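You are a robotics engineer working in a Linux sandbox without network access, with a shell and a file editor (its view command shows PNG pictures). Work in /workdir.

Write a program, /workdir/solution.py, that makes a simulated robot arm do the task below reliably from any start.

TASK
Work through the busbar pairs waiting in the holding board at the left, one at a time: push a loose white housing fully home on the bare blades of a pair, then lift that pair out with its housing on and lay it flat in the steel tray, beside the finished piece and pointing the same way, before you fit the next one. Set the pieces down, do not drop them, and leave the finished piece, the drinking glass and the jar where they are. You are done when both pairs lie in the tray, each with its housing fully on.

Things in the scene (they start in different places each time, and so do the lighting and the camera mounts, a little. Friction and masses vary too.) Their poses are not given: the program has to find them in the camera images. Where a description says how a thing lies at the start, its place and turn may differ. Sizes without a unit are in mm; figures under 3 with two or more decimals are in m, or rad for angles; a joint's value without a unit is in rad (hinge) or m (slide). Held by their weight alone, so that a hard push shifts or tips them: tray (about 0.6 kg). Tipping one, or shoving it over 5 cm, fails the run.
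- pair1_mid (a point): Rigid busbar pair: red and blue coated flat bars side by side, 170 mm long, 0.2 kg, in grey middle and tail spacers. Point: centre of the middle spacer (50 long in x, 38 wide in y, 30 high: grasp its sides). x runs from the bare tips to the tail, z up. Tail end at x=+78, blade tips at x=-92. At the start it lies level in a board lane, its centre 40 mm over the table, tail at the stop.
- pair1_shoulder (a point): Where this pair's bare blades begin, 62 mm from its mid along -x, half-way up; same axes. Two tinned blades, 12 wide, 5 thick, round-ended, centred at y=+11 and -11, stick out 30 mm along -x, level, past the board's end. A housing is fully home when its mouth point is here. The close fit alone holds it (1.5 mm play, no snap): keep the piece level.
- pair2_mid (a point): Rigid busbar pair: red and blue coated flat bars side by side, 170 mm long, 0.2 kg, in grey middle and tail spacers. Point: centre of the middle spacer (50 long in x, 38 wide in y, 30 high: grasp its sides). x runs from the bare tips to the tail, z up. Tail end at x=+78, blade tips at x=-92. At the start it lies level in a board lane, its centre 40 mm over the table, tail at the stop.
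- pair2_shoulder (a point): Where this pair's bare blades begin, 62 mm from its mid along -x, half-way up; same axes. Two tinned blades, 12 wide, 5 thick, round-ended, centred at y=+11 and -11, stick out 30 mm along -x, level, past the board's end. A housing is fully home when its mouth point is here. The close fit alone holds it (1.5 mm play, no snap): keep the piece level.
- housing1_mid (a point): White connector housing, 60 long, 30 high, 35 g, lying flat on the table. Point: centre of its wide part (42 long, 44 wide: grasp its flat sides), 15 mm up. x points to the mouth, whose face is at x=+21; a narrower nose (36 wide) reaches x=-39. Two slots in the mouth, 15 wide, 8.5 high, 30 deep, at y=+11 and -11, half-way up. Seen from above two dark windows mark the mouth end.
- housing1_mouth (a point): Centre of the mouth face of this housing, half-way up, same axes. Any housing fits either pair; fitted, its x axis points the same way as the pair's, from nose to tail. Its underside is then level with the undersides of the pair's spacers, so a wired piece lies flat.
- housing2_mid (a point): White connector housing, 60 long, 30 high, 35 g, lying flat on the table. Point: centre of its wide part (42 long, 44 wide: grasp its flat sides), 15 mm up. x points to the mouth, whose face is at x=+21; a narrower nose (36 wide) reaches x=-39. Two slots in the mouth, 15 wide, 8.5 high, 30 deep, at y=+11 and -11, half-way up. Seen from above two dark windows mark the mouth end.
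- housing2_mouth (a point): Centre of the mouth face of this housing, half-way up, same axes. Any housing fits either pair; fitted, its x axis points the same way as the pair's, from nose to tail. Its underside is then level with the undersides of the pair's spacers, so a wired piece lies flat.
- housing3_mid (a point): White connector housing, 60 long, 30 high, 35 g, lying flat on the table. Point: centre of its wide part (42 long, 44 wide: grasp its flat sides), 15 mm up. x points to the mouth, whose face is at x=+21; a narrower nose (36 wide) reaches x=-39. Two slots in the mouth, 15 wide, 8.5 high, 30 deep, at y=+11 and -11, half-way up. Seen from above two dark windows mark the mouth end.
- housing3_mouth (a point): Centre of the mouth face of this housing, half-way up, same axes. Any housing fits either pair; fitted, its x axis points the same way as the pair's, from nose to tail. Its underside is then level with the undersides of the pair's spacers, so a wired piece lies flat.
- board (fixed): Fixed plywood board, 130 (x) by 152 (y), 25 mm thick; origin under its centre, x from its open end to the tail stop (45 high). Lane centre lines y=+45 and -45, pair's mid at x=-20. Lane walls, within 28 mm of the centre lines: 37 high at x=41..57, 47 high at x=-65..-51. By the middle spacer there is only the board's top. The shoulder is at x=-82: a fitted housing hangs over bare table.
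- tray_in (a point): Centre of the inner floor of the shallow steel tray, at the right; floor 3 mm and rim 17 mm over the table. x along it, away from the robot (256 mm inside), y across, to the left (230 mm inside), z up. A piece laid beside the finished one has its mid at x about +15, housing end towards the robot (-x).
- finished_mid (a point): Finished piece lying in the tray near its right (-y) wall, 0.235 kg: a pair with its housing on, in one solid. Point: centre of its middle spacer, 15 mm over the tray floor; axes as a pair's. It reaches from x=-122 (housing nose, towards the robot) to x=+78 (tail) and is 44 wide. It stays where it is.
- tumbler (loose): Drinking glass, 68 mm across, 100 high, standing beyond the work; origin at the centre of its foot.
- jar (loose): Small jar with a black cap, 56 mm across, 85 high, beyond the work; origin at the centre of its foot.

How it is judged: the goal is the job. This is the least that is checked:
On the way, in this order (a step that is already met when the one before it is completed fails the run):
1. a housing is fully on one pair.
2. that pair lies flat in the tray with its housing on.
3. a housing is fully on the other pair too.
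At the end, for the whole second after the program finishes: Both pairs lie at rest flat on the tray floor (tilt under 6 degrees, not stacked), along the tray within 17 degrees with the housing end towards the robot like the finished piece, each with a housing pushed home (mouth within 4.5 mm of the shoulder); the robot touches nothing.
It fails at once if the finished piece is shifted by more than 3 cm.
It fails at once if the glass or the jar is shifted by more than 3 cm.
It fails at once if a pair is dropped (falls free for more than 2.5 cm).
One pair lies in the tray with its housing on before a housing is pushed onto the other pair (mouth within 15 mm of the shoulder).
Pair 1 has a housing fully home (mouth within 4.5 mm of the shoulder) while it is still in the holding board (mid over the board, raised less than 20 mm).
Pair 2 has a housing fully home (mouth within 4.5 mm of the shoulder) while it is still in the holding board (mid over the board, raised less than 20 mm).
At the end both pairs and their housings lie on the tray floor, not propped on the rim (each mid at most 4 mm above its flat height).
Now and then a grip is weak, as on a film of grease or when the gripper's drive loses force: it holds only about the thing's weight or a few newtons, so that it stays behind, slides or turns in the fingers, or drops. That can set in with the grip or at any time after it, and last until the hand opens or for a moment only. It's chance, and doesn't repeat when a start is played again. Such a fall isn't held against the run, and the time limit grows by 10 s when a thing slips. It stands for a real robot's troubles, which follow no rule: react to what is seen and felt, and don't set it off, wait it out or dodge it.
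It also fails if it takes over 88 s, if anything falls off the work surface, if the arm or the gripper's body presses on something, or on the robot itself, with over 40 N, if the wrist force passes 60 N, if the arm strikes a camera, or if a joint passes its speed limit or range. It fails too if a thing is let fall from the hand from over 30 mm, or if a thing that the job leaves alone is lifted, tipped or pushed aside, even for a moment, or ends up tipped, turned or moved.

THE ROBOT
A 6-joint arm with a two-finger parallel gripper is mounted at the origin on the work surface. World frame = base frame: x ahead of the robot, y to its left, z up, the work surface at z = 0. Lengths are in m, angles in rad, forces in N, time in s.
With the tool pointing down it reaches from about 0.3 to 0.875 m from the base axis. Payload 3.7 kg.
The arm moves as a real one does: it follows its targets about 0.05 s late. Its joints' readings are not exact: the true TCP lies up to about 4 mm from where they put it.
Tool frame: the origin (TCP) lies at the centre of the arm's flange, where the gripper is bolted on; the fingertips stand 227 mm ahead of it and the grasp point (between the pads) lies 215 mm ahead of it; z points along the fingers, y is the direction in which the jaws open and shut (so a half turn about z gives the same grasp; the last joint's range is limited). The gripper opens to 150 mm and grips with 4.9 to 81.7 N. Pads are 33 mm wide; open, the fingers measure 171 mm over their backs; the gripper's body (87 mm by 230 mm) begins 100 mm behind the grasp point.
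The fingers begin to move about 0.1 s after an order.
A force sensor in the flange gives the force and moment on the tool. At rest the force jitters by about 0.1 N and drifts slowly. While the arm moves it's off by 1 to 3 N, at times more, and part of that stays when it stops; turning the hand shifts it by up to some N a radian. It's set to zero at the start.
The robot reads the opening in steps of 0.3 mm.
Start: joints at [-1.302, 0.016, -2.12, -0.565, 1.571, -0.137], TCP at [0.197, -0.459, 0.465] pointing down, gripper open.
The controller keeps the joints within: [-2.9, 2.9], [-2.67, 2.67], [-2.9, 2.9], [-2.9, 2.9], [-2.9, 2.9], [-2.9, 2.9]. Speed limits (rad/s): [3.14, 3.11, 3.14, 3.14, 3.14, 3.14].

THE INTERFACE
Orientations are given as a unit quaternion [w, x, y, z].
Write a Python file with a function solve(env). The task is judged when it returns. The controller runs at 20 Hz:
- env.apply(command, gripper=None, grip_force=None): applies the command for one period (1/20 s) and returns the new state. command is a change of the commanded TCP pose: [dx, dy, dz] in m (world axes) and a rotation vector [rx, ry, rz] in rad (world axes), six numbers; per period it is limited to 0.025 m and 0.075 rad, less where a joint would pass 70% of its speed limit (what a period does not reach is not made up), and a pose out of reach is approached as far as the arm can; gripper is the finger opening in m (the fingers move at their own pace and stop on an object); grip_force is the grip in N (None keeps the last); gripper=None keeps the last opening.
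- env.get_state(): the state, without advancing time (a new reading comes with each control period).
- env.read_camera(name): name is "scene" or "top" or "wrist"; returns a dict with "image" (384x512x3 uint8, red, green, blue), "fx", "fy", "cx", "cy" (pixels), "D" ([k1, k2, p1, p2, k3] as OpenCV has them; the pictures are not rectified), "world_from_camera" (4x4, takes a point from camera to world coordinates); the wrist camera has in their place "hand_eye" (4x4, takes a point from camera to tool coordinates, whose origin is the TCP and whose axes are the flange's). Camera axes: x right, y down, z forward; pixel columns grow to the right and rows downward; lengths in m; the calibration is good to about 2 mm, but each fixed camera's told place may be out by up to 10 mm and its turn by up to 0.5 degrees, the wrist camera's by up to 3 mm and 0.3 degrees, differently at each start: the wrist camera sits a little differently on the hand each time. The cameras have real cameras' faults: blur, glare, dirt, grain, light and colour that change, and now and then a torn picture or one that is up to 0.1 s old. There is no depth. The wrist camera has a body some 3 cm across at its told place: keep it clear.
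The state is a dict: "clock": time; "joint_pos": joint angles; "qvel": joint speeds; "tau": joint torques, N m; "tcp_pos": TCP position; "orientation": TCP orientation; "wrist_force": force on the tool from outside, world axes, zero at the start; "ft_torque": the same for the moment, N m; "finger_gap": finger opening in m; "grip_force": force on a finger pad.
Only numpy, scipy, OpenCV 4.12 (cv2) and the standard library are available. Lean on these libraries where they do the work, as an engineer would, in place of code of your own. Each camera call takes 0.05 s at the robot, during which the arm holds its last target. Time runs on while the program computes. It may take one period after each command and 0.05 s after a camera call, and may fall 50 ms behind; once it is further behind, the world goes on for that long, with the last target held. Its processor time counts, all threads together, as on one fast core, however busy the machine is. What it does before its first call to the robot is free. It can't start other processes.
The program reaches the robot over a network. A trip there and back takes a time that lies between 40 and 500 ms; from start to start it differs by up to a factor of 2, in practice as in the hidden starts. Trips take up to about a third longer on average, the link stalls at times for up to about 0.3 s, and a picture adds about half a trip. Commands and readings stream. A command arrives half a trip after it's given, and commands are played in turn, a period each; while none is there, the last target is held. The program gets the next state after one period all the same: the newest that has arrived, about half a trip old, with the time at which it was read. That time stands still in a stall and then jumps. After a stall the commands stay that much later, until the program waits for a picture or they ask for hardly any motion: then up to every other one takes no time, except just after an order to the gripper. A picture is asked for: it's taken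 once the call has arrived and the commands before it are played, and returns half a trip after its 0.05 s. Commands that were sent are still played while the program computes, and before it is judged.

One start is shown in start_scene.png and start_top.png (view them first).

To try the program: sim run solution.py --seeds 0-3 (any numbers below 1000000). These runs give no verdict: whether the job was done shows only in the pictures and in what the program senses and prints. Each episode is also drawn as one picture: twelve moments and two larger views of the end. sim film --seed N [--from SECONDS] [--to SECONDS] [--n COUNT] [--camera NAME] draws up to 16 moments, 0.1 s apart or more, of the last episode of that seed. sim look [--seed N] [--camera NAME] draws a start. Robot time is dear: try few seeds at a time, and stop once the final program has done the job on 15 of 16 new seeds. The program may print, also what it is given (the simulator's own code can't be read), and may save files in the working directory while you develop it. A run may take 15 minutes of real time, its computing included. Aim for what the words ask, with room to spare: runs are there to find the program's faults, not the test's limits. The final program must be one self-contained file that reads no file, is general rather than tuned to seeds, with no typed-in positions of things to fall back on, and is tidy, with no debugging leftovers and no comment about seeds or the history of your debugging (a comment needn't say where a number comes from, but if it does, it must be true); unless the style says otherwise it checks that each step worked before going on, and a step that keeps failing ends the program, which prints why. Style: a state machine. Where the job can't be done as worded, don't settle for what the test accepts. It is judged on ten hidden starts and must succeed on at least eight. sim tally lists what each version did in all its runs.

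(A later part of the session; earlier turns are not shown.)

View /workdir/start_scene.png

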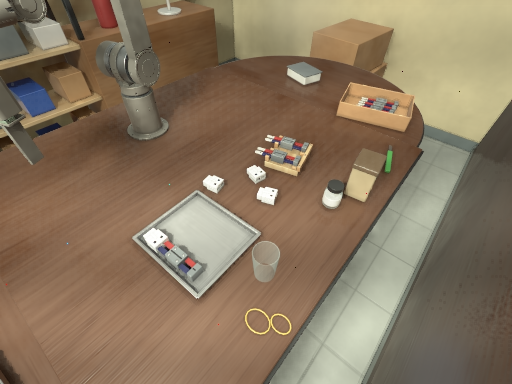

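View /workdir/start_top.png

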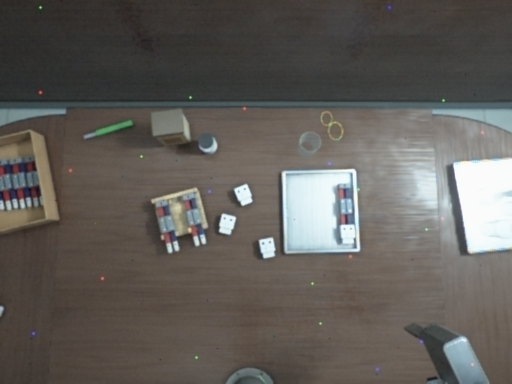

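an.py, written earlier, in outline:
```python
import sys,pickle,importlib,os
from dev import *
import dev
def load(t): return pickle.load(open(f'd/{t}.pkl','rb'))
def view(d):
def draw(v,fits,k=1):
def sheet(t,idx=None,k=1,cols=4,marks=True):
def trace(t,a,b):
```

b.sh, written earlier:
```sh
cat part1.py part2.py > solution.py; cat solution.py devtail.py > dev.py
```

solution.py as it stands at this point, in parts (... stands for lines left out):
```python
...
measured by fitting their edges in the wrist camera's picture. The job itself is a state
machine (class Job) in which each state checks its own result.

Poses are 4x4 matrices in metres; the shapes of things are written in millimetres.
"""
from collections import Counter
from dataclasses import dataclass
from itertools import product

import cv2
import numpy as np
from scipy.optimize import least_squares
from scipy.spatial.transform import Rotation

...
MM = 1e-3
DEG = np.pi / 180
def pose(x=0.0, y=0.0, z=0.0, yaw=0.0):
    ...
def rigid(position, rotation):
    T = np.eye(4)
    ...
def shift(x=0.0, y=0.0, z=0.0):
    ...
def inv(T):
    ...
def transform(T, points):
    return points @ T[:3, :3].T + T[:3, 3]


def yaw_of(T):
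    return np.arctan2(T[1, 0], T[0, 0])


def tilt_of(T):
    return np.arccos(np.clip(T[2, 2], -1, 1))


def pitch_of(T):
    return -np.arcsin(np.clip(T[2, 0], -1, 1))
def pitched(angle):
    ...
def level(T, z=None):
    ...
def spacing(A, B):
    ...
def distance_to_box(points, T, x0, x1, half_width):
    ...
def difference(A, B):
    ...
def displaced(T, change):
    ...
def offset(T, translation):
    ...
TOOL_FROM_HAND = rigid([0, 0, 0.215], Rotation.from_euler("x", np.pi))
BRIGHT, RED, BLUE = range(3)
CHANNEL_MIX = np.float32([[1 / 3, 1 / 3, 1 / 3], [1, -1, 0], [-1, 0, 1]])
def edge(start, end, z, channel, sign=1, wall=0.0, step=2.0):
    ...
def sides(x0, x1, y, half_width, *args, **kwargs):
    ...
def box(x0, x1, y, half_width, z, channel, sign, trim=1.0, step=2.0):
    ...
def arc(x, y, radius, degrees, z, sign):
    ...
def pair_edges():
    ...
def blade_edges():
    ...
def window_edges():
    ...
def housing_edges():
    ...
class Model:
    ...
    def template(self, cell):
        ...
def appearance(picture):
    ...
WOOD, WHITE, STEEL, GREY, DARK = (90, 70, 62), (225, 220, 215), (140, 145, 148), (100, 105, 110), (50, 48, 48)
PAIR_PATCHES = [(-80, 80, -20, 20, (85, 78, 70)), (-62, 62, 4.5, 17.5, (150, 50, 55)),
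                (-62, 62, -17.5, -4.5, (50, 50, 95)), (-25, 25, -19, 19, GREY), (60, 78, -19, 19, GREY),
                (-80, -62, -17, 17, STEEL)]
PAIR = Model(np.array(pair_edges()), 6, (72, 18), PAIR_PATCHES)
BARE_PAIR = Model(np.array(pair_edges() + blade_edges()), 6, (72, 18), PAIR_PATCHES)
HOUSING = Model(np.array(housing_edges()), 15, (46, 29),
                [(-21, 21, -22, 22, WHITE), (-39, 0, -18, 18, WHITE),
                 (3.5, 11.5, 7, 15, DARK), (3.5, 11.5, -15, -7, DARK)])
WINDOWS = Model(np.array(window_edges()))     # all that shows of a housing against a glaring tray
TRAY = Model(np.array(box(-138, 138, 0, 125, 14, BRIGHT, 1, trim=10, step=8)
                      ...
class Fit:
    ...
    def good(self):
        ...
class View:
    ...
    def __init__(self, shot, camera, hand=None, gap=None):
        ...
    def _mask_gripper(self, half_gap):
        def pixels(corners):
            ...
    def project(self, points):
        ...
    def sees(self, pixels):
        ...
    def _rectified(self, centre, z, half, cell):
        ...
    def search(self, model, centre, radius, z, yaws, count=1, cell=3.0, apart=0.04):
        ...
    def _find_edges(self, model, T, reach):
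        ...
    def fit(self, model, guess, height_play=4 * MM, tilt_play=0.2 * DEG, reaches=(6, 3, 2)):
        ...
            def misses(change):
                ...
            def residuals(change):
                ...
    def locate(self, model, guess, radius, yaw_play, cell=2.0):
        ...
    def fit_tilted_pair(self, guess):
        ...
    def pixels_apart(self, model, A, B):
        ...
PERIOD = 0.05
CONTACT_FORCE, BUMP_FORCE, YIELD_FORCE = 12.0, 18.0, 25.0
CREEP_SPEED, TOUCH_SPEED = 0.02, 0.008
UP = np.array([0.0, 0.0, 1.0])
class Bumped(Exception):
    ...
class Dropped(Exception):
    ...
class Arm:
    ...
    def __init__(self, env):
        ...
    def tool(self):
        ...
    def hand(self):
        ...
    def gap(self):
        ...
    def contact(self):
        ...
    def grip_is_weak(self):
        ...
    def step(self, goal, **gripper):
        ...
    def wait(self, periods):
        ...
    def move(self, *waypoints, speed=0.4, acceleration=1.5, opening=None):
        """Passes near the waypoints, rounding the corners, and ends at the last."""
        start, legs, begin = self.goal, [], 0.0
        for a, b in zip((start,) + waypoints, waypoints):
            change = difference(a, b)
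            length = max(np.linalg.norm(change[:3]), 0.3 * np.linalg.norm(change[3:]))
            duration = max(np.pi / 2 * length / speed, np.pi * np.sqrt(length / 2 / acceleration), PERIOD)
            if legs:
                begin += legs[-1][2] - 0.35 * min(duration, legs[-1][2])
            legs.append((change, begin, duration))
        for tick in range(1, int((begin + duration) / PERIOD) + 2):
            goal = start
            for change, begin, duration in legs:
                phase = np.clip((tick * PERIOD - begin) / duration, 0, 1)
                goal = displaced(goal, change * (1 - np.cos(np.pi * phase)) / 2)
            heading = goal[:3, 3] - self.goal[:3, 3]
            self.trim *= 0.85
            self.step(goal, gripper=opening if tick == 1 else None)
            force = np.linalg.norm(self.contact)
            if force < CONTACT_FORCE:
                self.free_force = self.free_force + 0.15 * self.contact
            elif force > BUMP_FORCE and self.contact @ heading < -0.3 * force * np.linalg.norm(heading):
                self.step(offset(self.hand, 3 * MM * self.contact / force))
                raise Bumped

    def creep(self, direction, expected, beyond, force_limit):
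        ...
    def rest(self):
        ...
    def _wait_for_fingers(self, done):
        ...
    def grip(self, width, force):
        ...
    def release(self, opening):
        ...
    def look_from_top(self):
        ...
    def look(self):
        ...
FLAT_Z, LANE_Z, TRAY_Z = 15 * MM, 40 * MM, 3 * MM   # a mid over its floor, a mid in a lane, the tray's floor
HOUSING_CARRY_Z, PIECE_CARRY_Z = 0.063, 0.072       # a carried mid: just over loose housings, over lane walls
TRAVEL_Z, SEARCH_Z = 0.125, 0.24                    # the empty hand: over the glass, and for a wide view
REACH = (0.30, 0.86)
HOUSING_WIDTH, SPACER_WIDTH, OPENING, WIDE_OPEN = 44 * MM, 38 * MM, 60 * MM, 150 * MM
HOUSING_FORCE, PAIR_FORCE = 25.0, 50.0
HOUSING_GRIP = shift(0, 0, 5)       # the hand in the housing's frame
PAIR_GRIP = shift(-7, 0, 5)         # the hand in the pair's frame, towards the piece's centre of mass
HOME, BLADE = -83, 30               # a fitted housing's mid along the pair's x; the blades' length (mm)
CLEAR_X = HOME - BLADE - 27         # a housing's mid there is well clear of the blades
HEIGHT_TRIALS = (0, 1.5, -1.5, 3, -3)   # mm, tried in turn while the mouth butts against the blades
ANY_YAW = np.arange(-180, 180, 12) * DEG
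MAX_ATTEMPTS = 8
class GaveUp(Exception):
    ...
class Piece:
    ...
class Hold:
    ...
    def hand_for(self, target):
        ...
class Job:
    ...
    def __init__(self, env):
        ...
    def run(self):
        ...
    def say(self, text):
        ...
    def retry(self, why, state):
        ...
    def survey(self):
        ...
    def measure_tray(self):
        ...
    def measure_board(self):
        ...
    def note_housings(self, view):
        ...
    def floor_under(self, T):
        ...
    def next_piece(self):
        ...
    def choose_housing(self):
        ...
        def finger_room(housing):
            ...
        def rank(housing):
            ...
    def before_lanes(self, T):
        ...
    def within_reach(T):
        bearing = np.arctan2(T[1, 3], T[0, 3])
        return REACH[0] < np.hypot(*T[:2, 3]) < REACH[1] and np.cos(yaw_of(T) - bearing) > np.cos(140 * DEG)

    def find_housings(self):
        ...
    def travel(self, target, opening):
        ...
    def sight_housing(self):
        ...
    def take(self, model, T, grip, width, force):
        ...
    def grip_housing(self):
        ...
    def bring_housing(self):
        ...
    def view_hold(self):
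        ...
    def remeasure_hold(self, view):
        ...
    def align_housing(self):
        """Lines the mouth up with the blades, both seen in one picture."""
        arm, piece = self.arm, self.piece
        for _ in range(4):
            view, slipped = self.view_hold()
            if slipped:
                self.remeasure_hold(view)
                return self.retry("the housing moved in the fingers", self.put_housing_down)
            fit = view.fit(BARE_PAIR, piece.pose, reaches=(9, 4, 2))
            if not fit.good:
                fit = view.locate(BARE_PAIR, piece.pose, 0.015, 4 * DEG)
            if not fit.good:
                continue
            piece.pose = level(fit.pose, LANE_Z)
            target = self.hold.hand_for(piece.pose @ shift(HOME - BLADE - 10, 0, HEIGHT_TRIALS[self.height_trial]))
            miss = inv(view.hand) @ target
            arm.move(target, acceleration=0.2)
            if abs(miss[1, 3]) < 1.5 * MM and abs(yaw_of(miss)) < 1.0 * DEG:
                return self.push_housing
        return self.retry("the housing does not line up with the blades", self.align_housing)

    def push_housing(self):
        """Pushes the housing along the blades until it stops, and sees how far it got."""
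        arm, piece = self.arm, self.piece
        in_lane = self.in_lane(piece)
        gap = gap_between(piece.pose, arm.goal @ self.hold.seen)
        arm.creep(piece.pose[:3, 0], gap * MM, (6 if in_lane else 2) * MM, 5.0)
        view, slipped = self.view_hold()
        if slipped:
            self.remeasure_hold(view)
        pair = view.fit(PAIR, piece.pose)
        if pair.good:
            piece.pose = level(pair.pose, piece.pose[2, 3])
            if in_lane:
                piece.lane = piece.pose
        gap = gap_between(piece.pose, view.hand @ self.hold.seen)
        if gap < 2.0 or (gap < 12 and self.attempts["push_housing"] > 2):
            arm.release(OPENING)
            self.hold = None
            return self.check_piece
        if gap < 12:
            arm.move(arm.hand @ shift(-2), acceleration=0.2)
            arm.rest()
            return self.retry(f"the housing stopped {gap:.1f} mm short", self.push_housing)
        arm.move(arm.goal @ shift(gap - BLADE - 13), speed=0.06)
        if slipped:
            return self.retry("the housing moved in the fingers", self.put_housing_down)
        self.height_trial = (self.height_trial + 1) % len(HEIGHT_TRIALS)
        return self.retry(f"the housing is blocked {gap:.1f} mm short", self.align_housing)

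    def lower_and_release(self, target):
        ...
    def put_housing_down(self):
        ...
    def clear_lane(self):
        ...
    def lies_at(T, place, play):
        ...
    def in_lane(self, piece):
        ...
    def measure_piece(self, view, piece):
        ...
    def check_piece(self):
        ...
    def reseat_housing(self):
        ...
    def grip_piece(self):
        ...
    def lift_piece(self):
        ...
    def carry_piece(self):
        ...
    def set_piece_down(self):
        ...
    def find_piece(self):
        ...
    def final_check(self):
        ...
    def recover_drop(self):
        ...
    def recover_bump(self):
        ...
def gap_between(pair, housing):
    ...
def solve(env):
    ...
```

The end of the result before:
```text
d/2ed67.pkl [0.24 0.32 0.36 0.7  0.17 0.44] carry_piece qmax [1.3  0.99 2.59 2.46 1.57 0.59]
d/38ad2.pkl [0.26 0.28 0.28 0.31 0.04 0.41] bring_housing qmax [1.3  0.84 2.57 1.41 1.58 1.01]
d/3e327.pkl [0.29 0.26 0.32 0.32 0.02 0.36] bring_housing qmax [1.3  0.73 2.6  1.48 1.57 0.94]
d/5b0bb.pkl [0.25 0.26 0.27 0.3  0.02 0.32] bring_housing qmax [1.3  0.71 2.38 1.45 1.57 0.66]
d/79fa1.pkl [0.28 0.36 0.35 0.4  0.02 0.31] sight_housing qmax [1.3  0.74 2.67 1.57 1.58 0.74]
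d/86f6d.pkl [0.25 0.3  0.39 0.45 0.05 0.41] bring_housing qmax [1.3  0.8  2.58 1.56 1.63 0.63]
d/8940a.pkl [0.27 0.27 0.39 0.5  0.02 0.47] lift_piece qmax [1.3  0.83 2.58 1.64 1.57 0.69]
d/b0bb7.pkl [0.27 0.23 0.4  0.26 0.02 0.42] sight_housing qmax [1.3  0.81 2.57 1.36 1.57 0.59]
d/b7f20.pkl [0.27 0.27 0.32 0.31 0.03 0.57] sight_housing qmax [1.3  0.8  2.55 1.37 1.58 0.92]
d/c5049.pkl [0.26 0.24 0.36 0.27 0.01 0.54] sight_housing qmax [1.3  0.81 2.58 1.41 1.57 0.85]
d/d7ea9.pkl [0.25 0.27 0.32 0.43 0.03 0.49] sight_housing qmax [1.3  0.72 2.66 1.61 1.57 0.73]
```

```bash
cd /workdir; python3 - <<'E'
def sub(s,a,b):
    assert s.count(a)==1,(s.count(a),a)
    return s.replace(a,b)
s=open('part1.py').read()
s=sub(s,'''def tilt_of(T):''','''def bearing_of(T):
    return np.arctan2(T[1, 3], T[0, 3])


def tilt_of(T):''')
open('part1.py','w').write(s)
s=open('part2.py').read()
s=sub(s,'''            length = max(np.linalg.norm(change[:3]), 0.3 * np.linalg.norm(change[3:]))
''','''            last_joint = abs(change[5] - bearing_of(b) + bearing_of(a))
            length = max(np.linalg.norm(change[:3]), 0.3 * np.linalg.norm(change[3:]), 0.25 * last_joint)
''')
s=sub(s,'''        bearing = np.arctan2(T[1, 3], T[0, 3])
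''','')
s=sub(s,"yaw_of(T) - bearing)","yaw_of(T) - bearing_of(T))")
s=sub(s,'''        if gap < 2.0 or (gap < 12 and self.attempts["push_housing"] > 2):''','''        if gap < 2.0 or not in_lane:''')
s=sub(s,'''        if gap < 12:
            arm.move(arm.hand @ shift(-2), acceleration=0.2)
            arm.rest()
            return self.retry(f"the housing stopped {gap:.1f} mm short", self.push_housing)
''','')
s=sub(s,'''        if slipped:
            return self.retry("the housing moved in the fingers", self.put_housing_down)
        self.height_trial = (self.height_trial + 1) % len(HEIGHT_TRIALS)
        return self.retry(f"the housing is blocked {gap:.1f} mm short", self.align_housing)''','''        if slipped or gap < BLADE - 6:
            return self.retry("the housing is crooked in the fingers", self.put_housing_down)
        self.height_trial = (self.height_trial + 1) % len(HEIGHT_TRIALS)
        return self.retry("the mouth butts against the blades", self.align_housing)''')
open('part2.py','w').write(s)
E
sh b.sh; sed -n '/^# -* the job/,$p' solution.py; awk 'length>120' solution.py
```

```text
# ---------------------------------------------------------------- the job

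FLAT_Z, LANE_Z, TRAY_Z = 15 * MM, 40 * MM, 3 * MM   # a mid over its floor, a mid in a lane, the tray's floor
HOUSING_CARRY_Z, PIECE_CARRY_Z = 0.063, 0.072       # a carried mid: just over loose housings, over lane walls
TRAVEL_Z, SEARCH_Z = 0.125, 0.24                    # the empty hand: over the glass, and for a wide view
REACH = (0.30, 0.86)
HOUSING_WIDTH, SPACER_WIDTH, OPENING, WIDE_OPEN = 44 * MM, 38 * MM, 60 * MM, 150 * MM
HOUSING_FORCE, PAIR_FORCE = 25.0, 50.0
HOUSING_GRIP = shift(0, 0, 5)       # the hand in the housing's frame
PAIR_GRIP = shift(-7, 0, 5)         # the hand in the pair's frame, towards the piece's centre of mass
HOME, BLADE = -83, 30               # a fitted housing's mid along the pair's x; the blades' length (mm)
CLEAR_X = HOME - BLADE - 27         # a housing's mid there is well clear of the blades
HEIGHT_TRIALS = (0, 1.5, -1.5, 3, -3)   # mm, tried in turn while the mouth butts against the blades
ANY_YAW = np.arange(-180, 180, 12) * DEG
MAX_ATTEMPTS = 8


class GaveUp(Exception):
    pass


@dataclass(eq=False)
class Piece:
    """One pair and what is known of it."""
    lane: np.ndarray
    pose: np.ndarray
    slot: np.ndarray = None
    done: bool = False


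@dataclass
class Hold:
    """A thing in the fingers."""
    model: Model
    seen: np.ndarray        # its pose in the hand frame, as the camera measures it
    height: float           # its mid over the hand, known from the floor it was taken from
    tilt: float = 0.0       # its pitch in the hand, where that is more than the camera's uncertainty

    def hand_for(self, target):
        """The hand pose that puts the thing at the target."""
        return target @ inv(level(self.seen, self.height) @ pitched(self.tilt))


class Job:
    """The state machine. Each state is a method that returns the next state."""

    def __init__(self, env):
        self.arm = Arm(env)
        self.attempts = Counter()
        self.tray = self.finished = None
        self.pieces = []
        self.piece = None           # the piece in work
        self.loose = []             # poses of the loose housings
        self.housing = None         # pose of the housing to be gripped next
        self.hold = None
        self.destination = None     # where the held piece is to be set down
        self.height_trial = 0

    def run(self):
        state = self.survey
        while state is not None:
            self.attempts[state.__name__] += 1
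            if self.attempts[state.__name__] > MAX_ATTEMPTS:
                raise GaveUp(f"step '{state.__name__}' keeps failing")
            self.say(state.__name__)
            try:
                state = state()
            except Dropped:
                state = self.retry("the fingers lost their hold", self.recover_drop)
            except Bumped:
                state = self.retry("the hand met something", self.recover_bump)

    def say(self, text):
        print(f"{self.arm.state['clock']:5.1f} s  {text}")

    def retry(self, why, state):
        self.say(f"  {why}")
        return state

    # -- finding things

    def survey(self):
        """Finds the two waiting pairs, the finished piece and the housings roughly."""
        view = self.arm.look_from_top()
        ahead = np.array([np.mean(REACH), 0.0])
        found = view.search(PAIR, ahead, 0.45, 0.03, np.arange(-44, 45, 4) * DEG, count=3, cell=3.5)
        finished, right, left = sorted((T for _, T in found), key=lambda T: T[1, 3])
        if found[-1][0] < 0.5 or spacing(right @ shift(y=90), left) > 20 * MM:
            return self.retry("the pairs are not clear in the top picture", self.survey)
        self.finished = level(finished, TRAY_Z + FLAT_Z)
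        self.pieces = [Piece(level(T, LANE_Z), level(T, LANE_Z)) for T in (right, left)]
        between = (finished[:2, 3] + left[:2, 3]) / 2
        self.loose = [T for _, T in view.search(HOUSING, between, 0.25, FLAT_Z, ANY_YAW, count=3, cell=3.5)]
        return self.measure_tray

    def measure_tray(self):
        """Measures the tray and the finished piece, and shares out the room beside it."""
        guess = self.finished @ shift(-15, 85, -15)
        self.arm.move(level(guess @ shift(-10), SEARCH_Z - 0.03))
        view = self.arm.look()
        tray = view.locate(TRAY, guess, 0.05, 10 * DEG, cell=4)
        finished = view.locate(PAIR, self.finished, 0.04, 8 * DEG)
        if tray.support < 0.45 or not finished.good:
            return self.retry("the tray is not clear in the picture", self.measure_tray)
        self.tray, self.finished = level(tray.pose, TRAY_Z), finished.pose
        room_from, room_to = (inv(self.tray) @ self.finished)[1, 3] / MM + 22, 115
        finger_room = (room_to - room_from - 2 * 44) / 3
        for i, piece in enumerate(self.pieces):
            piece.slot = self.tray @ shift(15, room_from + finger_room + 22 + i * (finger_room + 44), 15)
        return self.measure_board

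    def measure_board(self):
        """Measures the pairs in their lanes, and the housings beside them."""
        places = np.array([T[:2, 3] for T in self.loose + [piece.lane for piece in self.pieces]])
        middle = (places.min(axis=0) + places.max(axis=0)) / 2
        self.arm.move(pose(middle[0] - 0.02, middle[1], SEARCH_Z))
        view = self.arm.look()
        fits = [view.locate(BARE_PAIR, piece.lane, 0.04, 8 * DEG) for piece in self.pieces]
        if not all(fit.good for fit in fits):
            self.loose = []
            return self.retry("the board is not clear in the picture", self.measure_board)
        for piece, fit in zip(self.pieces, fits):
            piece.lane = piece.pose = level(fit.pose, LANE_Z)
        self.loose = []
        self.note_housings(view)
        return self.next_piece

    def note_housings(self, view):
        """Adds the loose housings that lie flat in this picture to those known."""
        fitted = [T @ shift(HOME) for T in [self.finished] + [p.pose for p in self.pieces if p.done]]
        fits = [view.fit(HOUSING, T) for _, T in view.search(HOUSING, view.hand[:3, 3], 0.3, FLAT_Z, ANY_YAW, count=6)]
        for fit in fits:
            flat_z = self.floor_under(fit.pose) + FLAT_Z
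            if (fit.support > 0.75 and abs(fit.pose[2, 3] - flat_z) < 12 * MM
                    and all(spacing(fit.pose, T) > 0.03 for T in fitted)):
                self.loose = [T for T in self.loose if spacing(T, fit.pose) > 0.035] + [level(fit.pose, flat_z)]

    def floor_under(self, T):
        return TRAY_Z if distance_to_box(T[None, :3, 3], self.tray, -128, 128, 115) == 0 else 0.0

    def next_piece(self):
        self.attempts.clear()
        self.height_trial = 0
        self.piece = next((piece for piece in self.pieces if not piece.done), None)
        return self.choose_housing if self.piece else self.final_check

    # -- fitting a housing

    def choose_housing(self):
        """Takes one that is in the way if there is such, or else the nearest with room for the fingers."""
        board = self.pieces[0].lane @ shift(20, 45)

        def finger_room(housing):
            fingers = transform(housing, MM * np.array([(x, y, 0) for x in (-17, 0, 17) for y in (-42, 42)]))
            others = [(T, -39, 21, 22) for T in self.loose if T is not housing] + [(board, -112, 65, 76)]
            if not self.floor_under(housing):
                others.append((self.tray, -138, 138, 125))
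            return min(distance_to_box(fingers, *other) for other in others)

        def rank(housing):
            in_the_way = self.before_lanes(housing) or self.floor_under(housing) > 0
            room = finger_room(housing)
            return room == 0, not in_the_way, room < 4, housing[0, 3]

        usable = [T for T in self.loose if self.within_reach(T)]
        if not usable:
            return self.retry("no loose housing is known", self.find_housings)
        self.housing = min(usable, key=rank)
        self.loose = [T for T in self.loose if T is not self.housing]
        return self.sight_housing

    def before_lanes(self, T):
        """Whether a thing at T lies where a housing is brought up to the blades."""
        return any(distance_to_box(T[None, :3, 3], p.lane, -165, -62, 25) < 30 for p in self.pieces if not p.done)

    @staticmethod
    def within_reach(T):
        return REACH[0] < np.hypot(*T[:2, 3]) < REACH[1] and np.cos(yaw_of(T) - bearing_of(T)) > np.cos(140 * DEG)

    def find_housings(self):
        """Looks over the table between the board and the tray; from a new angle each time."""
        middle = (2 * self.piece.lane[:2, 3] + self.tray[:2, 3]) / 3
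        aside = (-0.08, 0.0, -0.14)[(self.attempts["find_housings"] - 1) % 3]
        self.travel(pose(middle[0] + aside, middle[1], SEARCH_Z), WIDE_OPEN)
        self.note_housings(self.arm.look())
        return self.choose_housing

    def travel(self, target, opening):
        """Takes the empty hand up, over everything on the table, and to the target."""
        arm = self.arm
        if arm.goal[2, 3] < TRAVEL_Z - 0.03:
            waypoints = [level(arm.goal, TRAVEL_Z)]
            if opening > arm.gap + 15 * MM:
                arm.move(waypoints.pop())
        else:
            waypoints = []
        if target[2, 3] < TRAVEL_Z and spacing(arm.goal, target) > 0.06:
            waypoints.append(level(target, TRAVEL_Z))
        arm.move(*waypoints, target, opening=opening)

    def sight_housing(self):
        self.travel(level(self.housing, 0.095), OPENING)
        for _ in range(2):
            fit = self.arm.look().locate(HOUSING, self.housing, 0.02, 15 * DEG)
            if fit.good:
                self.housing = level(fit.pose, self.housing[2, 3])
                return self.grip_housing
        return self.retry("the housing is not where it was", self.find_housings)

    def take(self, model, T, grip, width, force):
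        """Lowers the open hand on the thing at T and grips it; returns whether it is held."""
        arm = self.arm
        arm.move(T @ grip @ shift(z=45), T @ grip, acceleration=0.7)
        arm.wait(arm.lag)
        for _ in range(3):
            if not arm.grip(width, force):
                break
            view = arm.look()
            fit = view.fit(model, T, reaches=(9, 4, 2))
            if fit.good and not arm.grip_is_weak:
                seen = inv(view.hand) @ fit.pose
                arm.camera_shift += seen[1, 3]      # the fingers centre what they hold
                seen[1, 3] = 0
                self.hold = Hold(model, seen, (inv(view.hand) @ T)[2, 3])
                return True
            self.say("  the grip is weak" if fit.good else "  the gripped thing is not clear in the picture")
            arm.release(OPENING)
        arm.release(OPENING)
        return False

    def grip_housing(self):
        if not self.take(HOUSING, self.housing, HOUSING_GRIP, HOUSING_WIDTH, HOUSING_FORCE):
            return self.retry("the housing is not in the fingers", self.find_housings)
        return self.bring_housing

    def bring_housing(self):
        """Carries the housing round the board to just before the blades."""
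        arm, pair = self.arm, self.piece.pose
        front = self.hold.hand_for(pair @ shift(HOME - BLADE - 13))
        x, y = (inv(pair) @ arm.goal)[:2, 3] / MM
        z = HOUSING_CARRY_Z - self.hold.height
        waypoints = [level(arm.goal, z)]
        if x > CLEAR_X:
            waypoints.append(level(pair @ shift(CLEAR_X, y), z))
        arm.move(*waypoints, level(front, z), front, acceleration=1.2)
        return self.align_housing

    def view_hold(self):
        """A picture, and whether the held thing has moved in the fingers (two pictures must agree)."""
        for _ in range(2):
            view = self.arm.look()
            expected = view.hand @ self.hold.seen
            fit = view.fit(self.hold.model, expected)
            if fit.good and view.pixels_apart(self.hold.model, expected, fit.pose) < 2.0:
                return view, False
        return view, True

    def remeasure_hold(self, view):
        """Follows a thing that has slid or turned in the fingers."""
        hold = self.hold
        guess = view.hand @ hold.seen
        if hold.model is PAIR:
            fits = [view.fit_tilted_pair(offset(guess, -UP * sag * MM)) for sag in (0, 10)]
        else:       # too little of a held housing shows to tell its pitch
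            fits = [view.fit(HOUSING, guess @ shift(-back), reaches=(9, 4, 2)) for back in (0, 6)]
        fit = max(fits, key=lambda f: f.support)
        if fit.support > 0.75:
            seen = inv(view.hand) @ fit.pose
            tilt = np.clip(pitch_of(seen), -20 * DEG, 20 * DEG) if abs(pitch_of(seen)) > 4 * DEG else 0.0
            self.hold = Hold(hold.model, seen, hold.height + seen[2, 3] - hold.seen[2, 3], tilt)

    def align_housing(self):
        """Lines the mouth up with the blades, both seen in one picture."""
        arm, piece = self.arm, self.piece
        for _ in range(4):
            view, slipped = self.view_hold()
            if slipped:
                self.remeasure_hold(view)
                return self.retry("the housing moved in the fingers", self.put_housing_down)
            fit = view.fit(BARE_PAIR, piece.pose, reaches=(9, 4, 2))
            if not fit.good:
                fit = view.locate(BARE_PAIR, piece.pose, 0.015, 4 * DEG)
            if not fit.good:
                continue
            piece.pose = level(fit.pose, LANE_Z)
            target = self.hold.hand_for(piece.pose @ shift(HOME - BLADE - 10, 0, HEIGHT_TRIALS[self.height_trial]))
            miss = inv(view.hand) @ target
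            arm.move(target, acceleration=0.2)
            if abs(miss[1, 3]) < 1.5 * MM and abs(yaw_of(miss)) < 1.0 * DEG:
                return self.push_housing
        return self.retry("the housing does not line up with the blades", self.align_housing)

    def push_housing(self):
        """Pushes the housing along the blades until it stops, and sees how far it got."""
        arm, piece = self.arm, self.piece
        in_lane = self.in_lane(piece)
        gap = gap_between(piece.pose, arm.goal @ self.hold.seen)
        arm.creep(piece.pose[:3, 0], gap * MM, (6 if in_lane else 2) * MM, 5.0)
        view, slipped = self.view_hold()
        if slipped:
            self.remeasure_hold(view)
        pair = view.fit(PAIR, piece.pose)
        if pair.good:
            piece.pose = level(pair.pose, piece.pose[2, 3])
            if in_lane:
                piece.lane = piece.pose
        gap = gap_between(piece.pose, view.hand @ self.hold.seen)
        if gap < 2.0 or not in_lane:
            arm.release(OPENING)
            self.hold = None
            return self.check_piece
        arm.move(arm.goal @ shift(gap - BLADE - 13), speed=0.06)
        if slipped or gap < BLADE - 6:
            return self.retry("the housing is crooked in the fingers", self.put_housing_down)
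        self.height_trial = (self.height_trial + 1) % len(HEIGHT_TRIALS)
        return self.retry("the mouth butts against the blades", self.align_housing)

    def lower_and_release(self, target):
        """Sets the held thing down at the target, feeling for the floor, and lets go."""
        arm = self.arm
        hand = self.hold.hand_for(target)
        above = offset(hand, UP * max(arm.goal[2, 3] - hand[2, 3], 9 * MM))
        arm.move(above, offset(hand, UP * 9 * MM), acceleration=0.6)
        arm.wait(arm.lag)
        if not arm.creep(-UP, 8 * MM, 20 * MM, 3.2):
            return False
        arm.release(arm.held_width + 16 * MM)
        self.hold = None
        return True

    def put_housing_down(self):
        """Lays the housing on the table before the lane, to grip it afresh."""
        self.housing = level(self.piece.pose @ shift(CLEAR_X), FLAT_Z)
        if not self.lower_and_release(self.housing):
            self.remeasure_hold(self.arm.look())
            return self.retry("the table was not felt", self.put_housing_down)
        return self.sight_housing

    def clear_lane(self):
        """Draws a housing that has fallen before the lane out from under the blades."""
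        arm, pair = self.arm, self.piece.pose
        self.travel(level(pair @ shift(CLEAR_X), 0.11), OPENING)
        fit = arm.look().locate(HOUSING, level(pair @ shift(HOME - 25), FLAT_Z), 0.04, 30 * DEG)
        if fit.support < 0.5 or abs(fit.pose[2, 3] - FLAT_Z) > 12 * MM:
            return self.find_housings
        fallen = level(fit.pose, FLAT_Z)
        self.loose = [T for T in self.loose if spacing(T, fallen) > 0.035]
        hand = fallen @ HOUSING_GRIP
        arm.move(level(hand, 0.08), hand, acceleration=0.5)
        arm.rest()
        if not arm.grip(HOUSING_WIDTH, HOUSING_FORCE):
            arm.release(OPENING)
            return self.retry("the fallen housing is not in the fingers", self.find_housings)
        back = pair[:3, 0] * min(0, CLEAR_X * MM - (inv(pair) @ fallen)[0, 3])
        arm.move(offset(hand, UP * 2 * MM), offset(hand, back + UP * 2 * MM), acceleration=0.5)
        arm.release(OPENING)
        self.housing = offset(fallen, back)
        return self.sight_housing

    # -- laying the piece in the tray

    @staticmethod
    def lies_at(T, place, play):
        off = inv(place) @ T
        return np.linalg.norm(off[:3, 3]) < play and abs(yaw_of(off)) < 6 * DEG and tilt_of(T) < 1 * DEG

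    def in_lane(self, piece):
        return self.lies_at(piece.pose, piece.lane, 10 * MM)

    def measure_piece(self, view, piece):
        """Updates the piece's pose; returns whether it was seen, and its housing's pose if that is on."""
        fit = view.locate(PAIR, level(piece.pose), 0.02, 10 * DEG)
        free = view.fit_tilted_pair(fit.pose)
        if not free.good:
            return False, None
        over_lane = spacing(free.pose, piece.lane) < 15 * MM
        resting_z = LANE_Z if over_lane else self.floor_under(free.pose) + FLAT_Z
        if fit.good and tilt_of(free.pose) < 4.5 * DEG and abs(fit.pose[2, 3] - resting_z) < 9 * MM:
            seen, piece.pose = fit.pose, level(fit.pose, resting_z)
        else:
            seen = piece.pose = free.pose
        hanging = 1.7 if over_lane else 0
        for model, out in product((HOUSING, WINDOWS), (0, 6, 12, 18, 24)):
            housing = view.fit(model, seen @ shift(HOME - out, 0, -hanging), 0.3 * MM, 2 * DEG)
            on_pair = inv(seen) @ housing.pose
            if housing.support > 0.8 and abs(on_pair[1, 3]) < 4 * MM and abs(yaw_of(on_pair)) < 10 * DEG:
                return True, piece.pose @ on_pair
        return True, None

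    def check_piece(self):
        """Looks at the piece from above and decides what it needs next."""
        piece = self.piece
        for along, over in ((-45, 0.085), (-75, 0.1)):      # a second viewpoint before acting on bad news
            self.travel(level(piece.pose @ shift(along), piece.pose[2, 3] + over), OPENING)
            view = self.arm.look()
            seen, housing = self.measure_piece(view, piece)
            gap = np.inf if housing is None else gap_between(piece.pose, housing)
            if gap < (1.8 if self.in_lane(piece) else 2.8):
                break
        if not seen:
            return self.retry("the piece is not where it was", self.find_piece)
        in_lane, in_slot = self.in_lane(piece), self.lies_at(piece.pose, piece.slot, 8 * MM)
        if housing is None:
            self.destination = piece.lane @ shift(-3)
            self.note_housings(view)
            return self.retry("the pair has no housing on", self.clear_lane if in_lane else self.grip_piece)
        self.say(f"  the housing is {gap:.1f} mm from the shoulder")
        if gap > (1.8 if in_lane else 2.8 if in_slot else 12) and tilt_of(piece.pose) < 1 * DEG:
            self.housing = housing
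            return self.reseat_housing
        if in_slot:
            piece.done = True
            return self.next_piece
        self.destination = piece.slot
        return self.grip_piece

    def reseat_housing(self):
        """Grips a housing that is on the blades but not home."""
        housing = level(self.housing)
        if not self.take(HOUSING, housing, HOUSING_GRIP, HOUSING_WIDTH, HOUSING_FORCE):
            return self.retry("the housing is not in the fingers", self.check_piece)
        self.arm.move(self.arm.goal @ shift(z=1), acceleration=0.2)
        self.arm.rest()
        return self.push_housing

    def grip_piece(self):
        if not self.within_reach(self.piece.pose):
            raise GaveUp("the piece lies out of reach")
        if not self.take(PAIR, self.piece.pose, PAIR_GRIP, SPACER_WIDTH, PAIR_FORCE):
            return self.retry("the piece is not in the fingers", self.check_piece)
        return self.lift_piece

    def lift_piece(self):
        """Lifts the piece clear of its lane, checking on the way that it comes along."""
        arm, start = self.arm, self.piece.pose
        for height in (start[2, 3] + 10 * MM, max(PIECE_CARRY_Z, start[2, 3] + 25 * MM)):
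            arm.move(self.hold.hand_for(level(start @ shift(-1), height)), acceleration=0.6)
            view, slipped = self.view_hold()
            if slipped or arm.grip_is_weak:
                self.remeasure_hold(view)
                self.destination = start @ shift(-2)
                return self.retry("the piece is not held firmly", self.set_piece_down)
        return self.carry_piece

    def carry_piece(self):
        """Crosses on the robot's side of the work, away from the glass and the jar."""
        arm = self.arm
        above = level(self.hold.hand_for(self.destination), arm.goal[2, 3])
        corner = above.copy()
        if spacing(arm.goal, above) > 0.1:
            corner[0, 3] = min(above[0, 3], arm.goal[0, 3] - 0.03)
        arm.move(corner, above, speed=0.3, acceleration=0.8)
        view, slipped = self.view_hold()
        if slipped:
            self.say("  the piece moved in the fingers")
            self.remeasure_hold(view)
        return self.set_piece_down

    def set_piece_down(self):
        if not self.lower_and_release(self.destination):
            self.remeasure_hold(self.arm.look())
            return self.retry("the floor was not felt", self.set_piece_down)
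        self.piece.pose = self.destination
        return self.check_piece

    def find_piece(self):
        """Searches round the piece's last known place."""
        piece = self.piece
        aside = (-0.04, 0.03, -0.11)[(self.attempts["find_piece"] - 1) % 3]
        self.travel(pose(piece.pose[0, 3] + aside, piece.pose[1, 3], SEARCH_Z - 0.04), WIDE_OPEN)
        view = self.arm.look()
        others = [self.finished] + [other.pose for other in self.pieces if other is not piece]
        for _, match in view.search(PAIR, piece.pose[:3, 3], 0.2, 0.028, np.arange(-180, 180, 4) * DEG, count=4):
            fit = view.fit_tilted_pair(match)
            if fit.good and all(distance_to_box(fit.pose[None, :3, 3], T, -122, 78, 0) > 20 for T in others):
                piece.pose = fit.pose
                return self.check_piece
        return self.retry("the piece is not in sight", self.find_piece)

    def final_check(self):
        """Sees, from well clear of them, that both pieces still lie as they were left."""
        self.travel(level(self.tray @ shift(-25, 20), 0.17), WIDE_OPEN)
        for piece in self.pieces:
            for _ in range(3):
                seen, housing = self.measure_piece(self.arm.look(), piece)
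                piece.done = (housing is not None and gap_between(piece.pose, housing) < 3.6
                              and self.lies_at(piece.pose, piece.slot, 12 * MM))
                if piece.done:
                    break
            else:
                self.piece = piece
                return self.retry("a piece has been disturbed", self.check_piece)
        self.say("both pieces lie in the tray with their housings on")
        return None

    # -- troubles

    def recover_drop(self):
        hold, self.hold = self.hold, None
        self.arm.release(OPENING)
        if hold is None:
            return self.clear_lane
        if hold.model is HOUSING:
            near_blades = spacing(self.arm.hand, self.piece.pose @ shift(HOME)) < (BLADE + 20) * MM
            return self.check_piece if near_blades else self.find_housings
        self.piece.pose = level(self.arm.hand @ hold.seen, self.piece.pose[2, 3])
        return self.check_piece if self.in_lane(self.piece) else self.find_piece

    def recover_bump(self):
        arm = self.arm
        arm.rest()
        arm.move(offset(arm.goal, UP * 12 * MM), acceleration=0.5)
        if self.hold is not None:
            self.remeasure_hold(arm.look())
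            return self.put_housing_down if self.hold.model is HOUSING else self.set_piece_down
        if self.piece is None:
            raise GaveUp("something is in the way of the empty hand")
        return self.check_piece


def gap_between(pair, housing):
    """How far the housing's mouth is from the pair's shoulder, in mm."""
    return HOME - (inv(pair) @ housing)[0, 3] / MM


def solve(env):
    try:
        Job(env).run()
    except GaveUp as reason:
        print(f"Stopped: {reason}.")
```

```bash
cd /workdir; python3 - <<'E'
import re
def sub(s,a,b):
    assert s.count(a)==1,(s.count(a),a)
    return s.replace(a,b)
def between(s,a,b,new):
    i=s.index(a);j=s.index(b,i);return s[:i]+new+s[j:]
s=open('part2.py').read()
s=between(s,"        found = view.search(PAIR, ahead","        self.finished = level(finished",'''        found = view.search(PAIR, ahead, 0.45, 0.03, np.arange(-44, 45, 4) * DEG, count=8, cell=3.5)
        scenes = [(a + b + c, finished, right, left)
                  for (a, finished), (b, right), (c, left) in permutations(found, 3)
                  if min(a, b, c) > 0.4 and finished[1, 3] < right[1, 3] - 0.2
                  and spacing(right @ shift(y=90), left) < 20 * MM]
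        if not scenes:
            return self.retry("the pairs are not clear in the top picture", self.survey)
        _, finished, right, left = max(scenes, key=lambda scene: scene[0])
''')
s=sub(s,"level(guess @ shift(-10), SEARCH_Z - 0.03)","level(guess @ shift(-10), SEARCH_Z - 0.03) @ self.viewpoint()")
s=sub(s,"self.arm.move(pose(middle[0] - 0.02, middle[1], SEARCH_Z))","self.arm.move(pose(middle[0] - 0.02, middle[1], SEARCH_Z) @ self.viewpoint())")
s=sub(s,'''        self.note_housings(view)
        return self.next_piece
''','''        self.note_housings(view)
        first, second = self.pieces
        self.agenda = [(first, self.choose_housing), (second, self.choose_housing), (first, self.check_piece)]
        return self.next_piece
''')
s=between(s,"    def next_piece(self):","    # -- fitting a housing",'''    def next_piece(self):
        if not self.agenda:
            self.say("both pieces lie in the tray with their housings on")
            return None
        self.attempts.clear()
        self.height_trial = 0
        self.piece, state = self.agenda.pop(0)
        return state

''')
s=sub(s,"        self.piece = None           # the piece in work\n","        self.agenda = []            # (piece, first state); ends with a second look at the first piece\n        self.piece = None           # the piece in work\n")
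s=between(s,"    def final_check(self):","    # -- troubles","")
s=sub(s,'''            self.attempts[state.__name__] += 1
            if self.attempts[state.__name__] > MAX_ATTEMPTS:
''','''            self.attempt = self.attempts[state.__name__]
            self.attempts[state.__name__] += 1
            if self.attempt == MAX_ATTEMPTS:
''')
s=sub(s,"        self.attempts = Counter()\n","        self.attempts = Counter()   # how often each state was entered for this piece\n        self.attempt = 0\n")
s=sub(s,'''    # -- finding things
''','''    # -- finding things

    def viewpoint(self):
        """Shifts a wide view each time a state is tried again, to get past glare and the fingers."""
        return shift((0, -60, 60)[self.attempt % 3])
''')
s=sub(s,'''the board and the tray; from a new angle each time."""''','''the board and the tray."""''')
s=sub(s,'''        aside = (-0.08, 0.0, -0.14)[(self.attempts["find_housings"] - 1) % 3]
        self.travel(pose(middle[0] + aside, middle[1], SEARCH_Z), WIDE_OPEN)''','''        self.travel(pose(middle[0] - 0.07, middle[1], SEARCH_Z) @ self.viewpoint(), WIDE_OPEN)''')
s=sub(s,'''        aside = (-0.04, 0.03, -0.11)[(self.attempts["find_piece"] - 1) % 3]
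        self.travel(pose(piece.pose[0, 3] + aside, piece.pose[1, 3], SEARCH_Z - 0.04), WIDE_OPEN)''','''        self.travel(pose(piece.pose[0, 3] - 0.04, piece.pose[1, 3], SEARCH_Z - 0.04) @ self.viewpoint(), WIDE_OPEN)''')
s=between(s,"    def travel(self","    def sight_housing",'''    def travel(self, target, opening):
        """Takes the empty hand up and to the target; over everything on the table if that is far."""
        arm = self.arm
        far = spacing(arm.goal, target) > 0.06
        z = TRAVEL_Z if far else min(TRAVEL_Z, target[2, 3])
        waypoints = [level(arm.goal, z)] if arm.goal[2, 3] < z - 0.015 else []
        if waypoints and opening > arm.gap + 15 * MM:
            arm.move(waypoints.pop())
        if far and target[2, 3] < z:
            waypoints.append(level(target, z))
        arm.move(*waypoints, target, opening=opening)

''')
s=sub(s,'''            if gap < (1.8 if self.in_lane(piece) else 2.8):
                break
''','''            in_lane, in_slot = self.in_lane(piece), self.lies_at(piece.pose, piece.slot, 8 * MM)
            if (in_lane and gap < HOME_IN_LANE) or (in_slot and gap < HOME_IN_TRAY):
                break
''')
s=sub(s,'''        in_lane, in_slot = self.in_lane(piece), self.lies_at(piece.pose, piece.slot, 8 * MM)
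        if housing is None:''','''        if housing is None:''')
s=sub(s,'''        if gap > (1.8 if in_lane else 2.8 if in_slot else 12) and tilt_of''','''        allowed = HOME_IN_LANE if in_lane else HOME_IN_TRAY if in_slot else SAFE_TO_CARRY
        if gap > allowed and tilt_of''')
s=sub(s,"if gap < 2.0 or not in_lane","if gap < HOME_IN_LANE or not in_lane")
s=sub(s,"ANY_YAW =","HOME_IN_LANE, HOME_IN_TRAY, SAFE_TO_CARRY = 2.0, 2.8, 12.0      # mm from the mouth to the shoulder\nANY_YAW =")
s=sub(s,'''                self.destination = start @ shift(-2)
''','''                if not self.hold.tilt and view.hand[2, 3] + self.hold.height < start[2, 3] + 3 * MM:
                    self.let_go(OPENING)
                    return self.retry("the piece stayed behind", self.check_piece)
                self.destination = start @ shift(-2)
''')
s=sub(s,'''            arm.release(OPENING)
            self.hold = None
''','''            self.let_go(OPENING)
''')
s=sub(s,'''        arm.release(arm.held_width + 16 * MM)
        self.hold = None
''','''        self.let_go(arm.held_width + 16 * MM)
''')
s=sub(s,'''        hold, self.hold = self.hold, None
        self.arm.release(OPENING)
''','''        hold = self.hold
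        self.let_go(OPENING)
''')
s=sub(s,'''    def grip_housing(self):''','''    def let_go(self, opening):
        self.hold = None
        self.arm.release(opening)

    def grip_housing(self):''')
s=sub(s,'''            raise GaveUp("something is in the way of the empty hand")
''','''            raise GaveUp("something is in the way of the empty hand")
        arm.release(OPENING)
''')
s=sub(s,"    def sight_housing(self):\n",'    def sight_housing(self):\n        """Measures the chosen housing from close above."""\n')
s=sub(s,"    def recover_drop(self):\n",'    def recover_drop(self):\n        """Goes looking for what has slipped from the fingers."""\n')
s=sub(s,"    def recover_bump(self):\n",'    def recover_bump(self):\n        """Rises clear of the obstacle, then sets down what is held or takes a fresh look."""\n')
open('part2.py','w').write(s)
s=open('part1.py').read()
s=sub(s,"import product","import permutations, product")
open('part1.py','w').write(s)
E
sh b.sh; awk 'length>120' solution.py; python3 -c "
from an import *
import glob
t=[]
for f in ['3e327','b0bb7','b7f20','c5049','d7ea9','38ad2','2ed67']:
    L=load(f)
    t+= [round(tilt_of(x[3])/DEG,1) for x in L['fits'] if x[1]=='PAIR' and tilt_of(x[3])>.3*DEG and x[4]>.8]
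print(np.sort(t))"; sim run solution.py --seeds 100-103 > r1.txt; grep -vE '^ +[0-9.]+ s  [a-z_]+$|printed' r1.txt
```

```text
[0.4 0.4 0.6 0.7 0.8 0.9 0.9 1.  1.  1.1 1.1 1.2 1.2 1.2 1.3 1.4 1.4 1.4 1.5 1.5 1.5 1.5 1.6 1.6 1.6 1.6 1.6 1.6 1.6 1.6 1.7 1.7 1.7 1.7 1.7 1.8 1.8 1.8 1.8 1.9 1.9 2.1 2.2 2.2 2.6 2.7 3.1 3.4 4.3]
seed 100: ran (49.67 s, 0.84 s of it while the program computed)
  peaks (forces smoothed over 0.04 s; joint_speed as a share of its limit): {'wrist_N': 8.42, 'joint_speed': 0.44}
     15.2 s    the housing is 0.7 mm from the shoulder
     25.1 s    the housing is 0.5 mm from the shoulder
     36.7 s    the housing is -0.1 mm from the shoulder
     46.9 s    the housing is 0.6 mm from the shoulder
     48.4 s    the housing is 0.4 mm from the shoulder
     48.4 s  both pieces lie in the tray with their housings on
seed 101: ran (58.82 s, 0.82 s of it while the program computed)
  peaks (forces smoothed over 0.04 s; joint_speed as a share of its limit): {'wrist_N': 12.04, 'joint_speed': 0.41}
     16.0 s    the housing is 0.2 mm from the shoulder
     26.5 s    the housing is 0.8 mm from the shoulder
     39.1 s    the housing is 0.1 mm from the shoulder
     41.9 s    the piece is not held firmly
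     45.2 s    the housing is 0.3 mm from the shoulder
     56.0 s    the housing is 0.9 mm from the shoulder
     57.5 s    the housing is 0.7 mm from the shoulder
     57.5 s  both pieces lie in the tray with their housings on
seed 102: ran (58.55 s, 0.8 s of it while the program computed)
  peaks (forces smoothed over 0.04 s; joint_speed as a share of its limit): {'wrist_N': 9.29, 'joint_speed': 0.45}
     15.5 s    the housing is -0.0 mm from the shoulder
     25.9 s    the housing is 0.3 mm from the shoulder
     37.8 s    the housing is 0.4 mm from the shoulder
     41.8 s    the piece is not held firmly
     45.4 s    the housing is -1.8 mm from the shoulder
     55.8 s    the housing is 0.9 mm from the shoulder
     57.2 s    the housing is 0.6 mm from the shoulder
     57.2 s  both pieces lie in the tray with their housings on
seed 103: ran (49.3 s, 0.82 s of it while the program computed)
  peaks (forces smoothed over 0.04 s; joint_speed as a share of its limit): {'wrist_N': 10.37, 'joint_speed': 0.5}
     16.3 s    the housing is 0.4 mm from the shoulder
     25.4 s    the housing is 1.2 mm from the shoulder
     37.0 s    the housing is 0.2 mm from the shoulder
     46.6 s    the housing is 1.3 mm from the shoulder
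     48.0 s    the housing is 1.1 mm from the shoulder
     48.0 s  both pieces lie in the tray with their housings on
seed 100 drawn, picture: /workdir/pics/film_26_100.png
seed 101 drawn, picture: /workdir/pics/film_26_101.png
seed 102 drawn, picture: /workdir/pics/film_26_102.png
seed 103 drawn, picture: /workdir/pics/film_26_103.png
4 run
```

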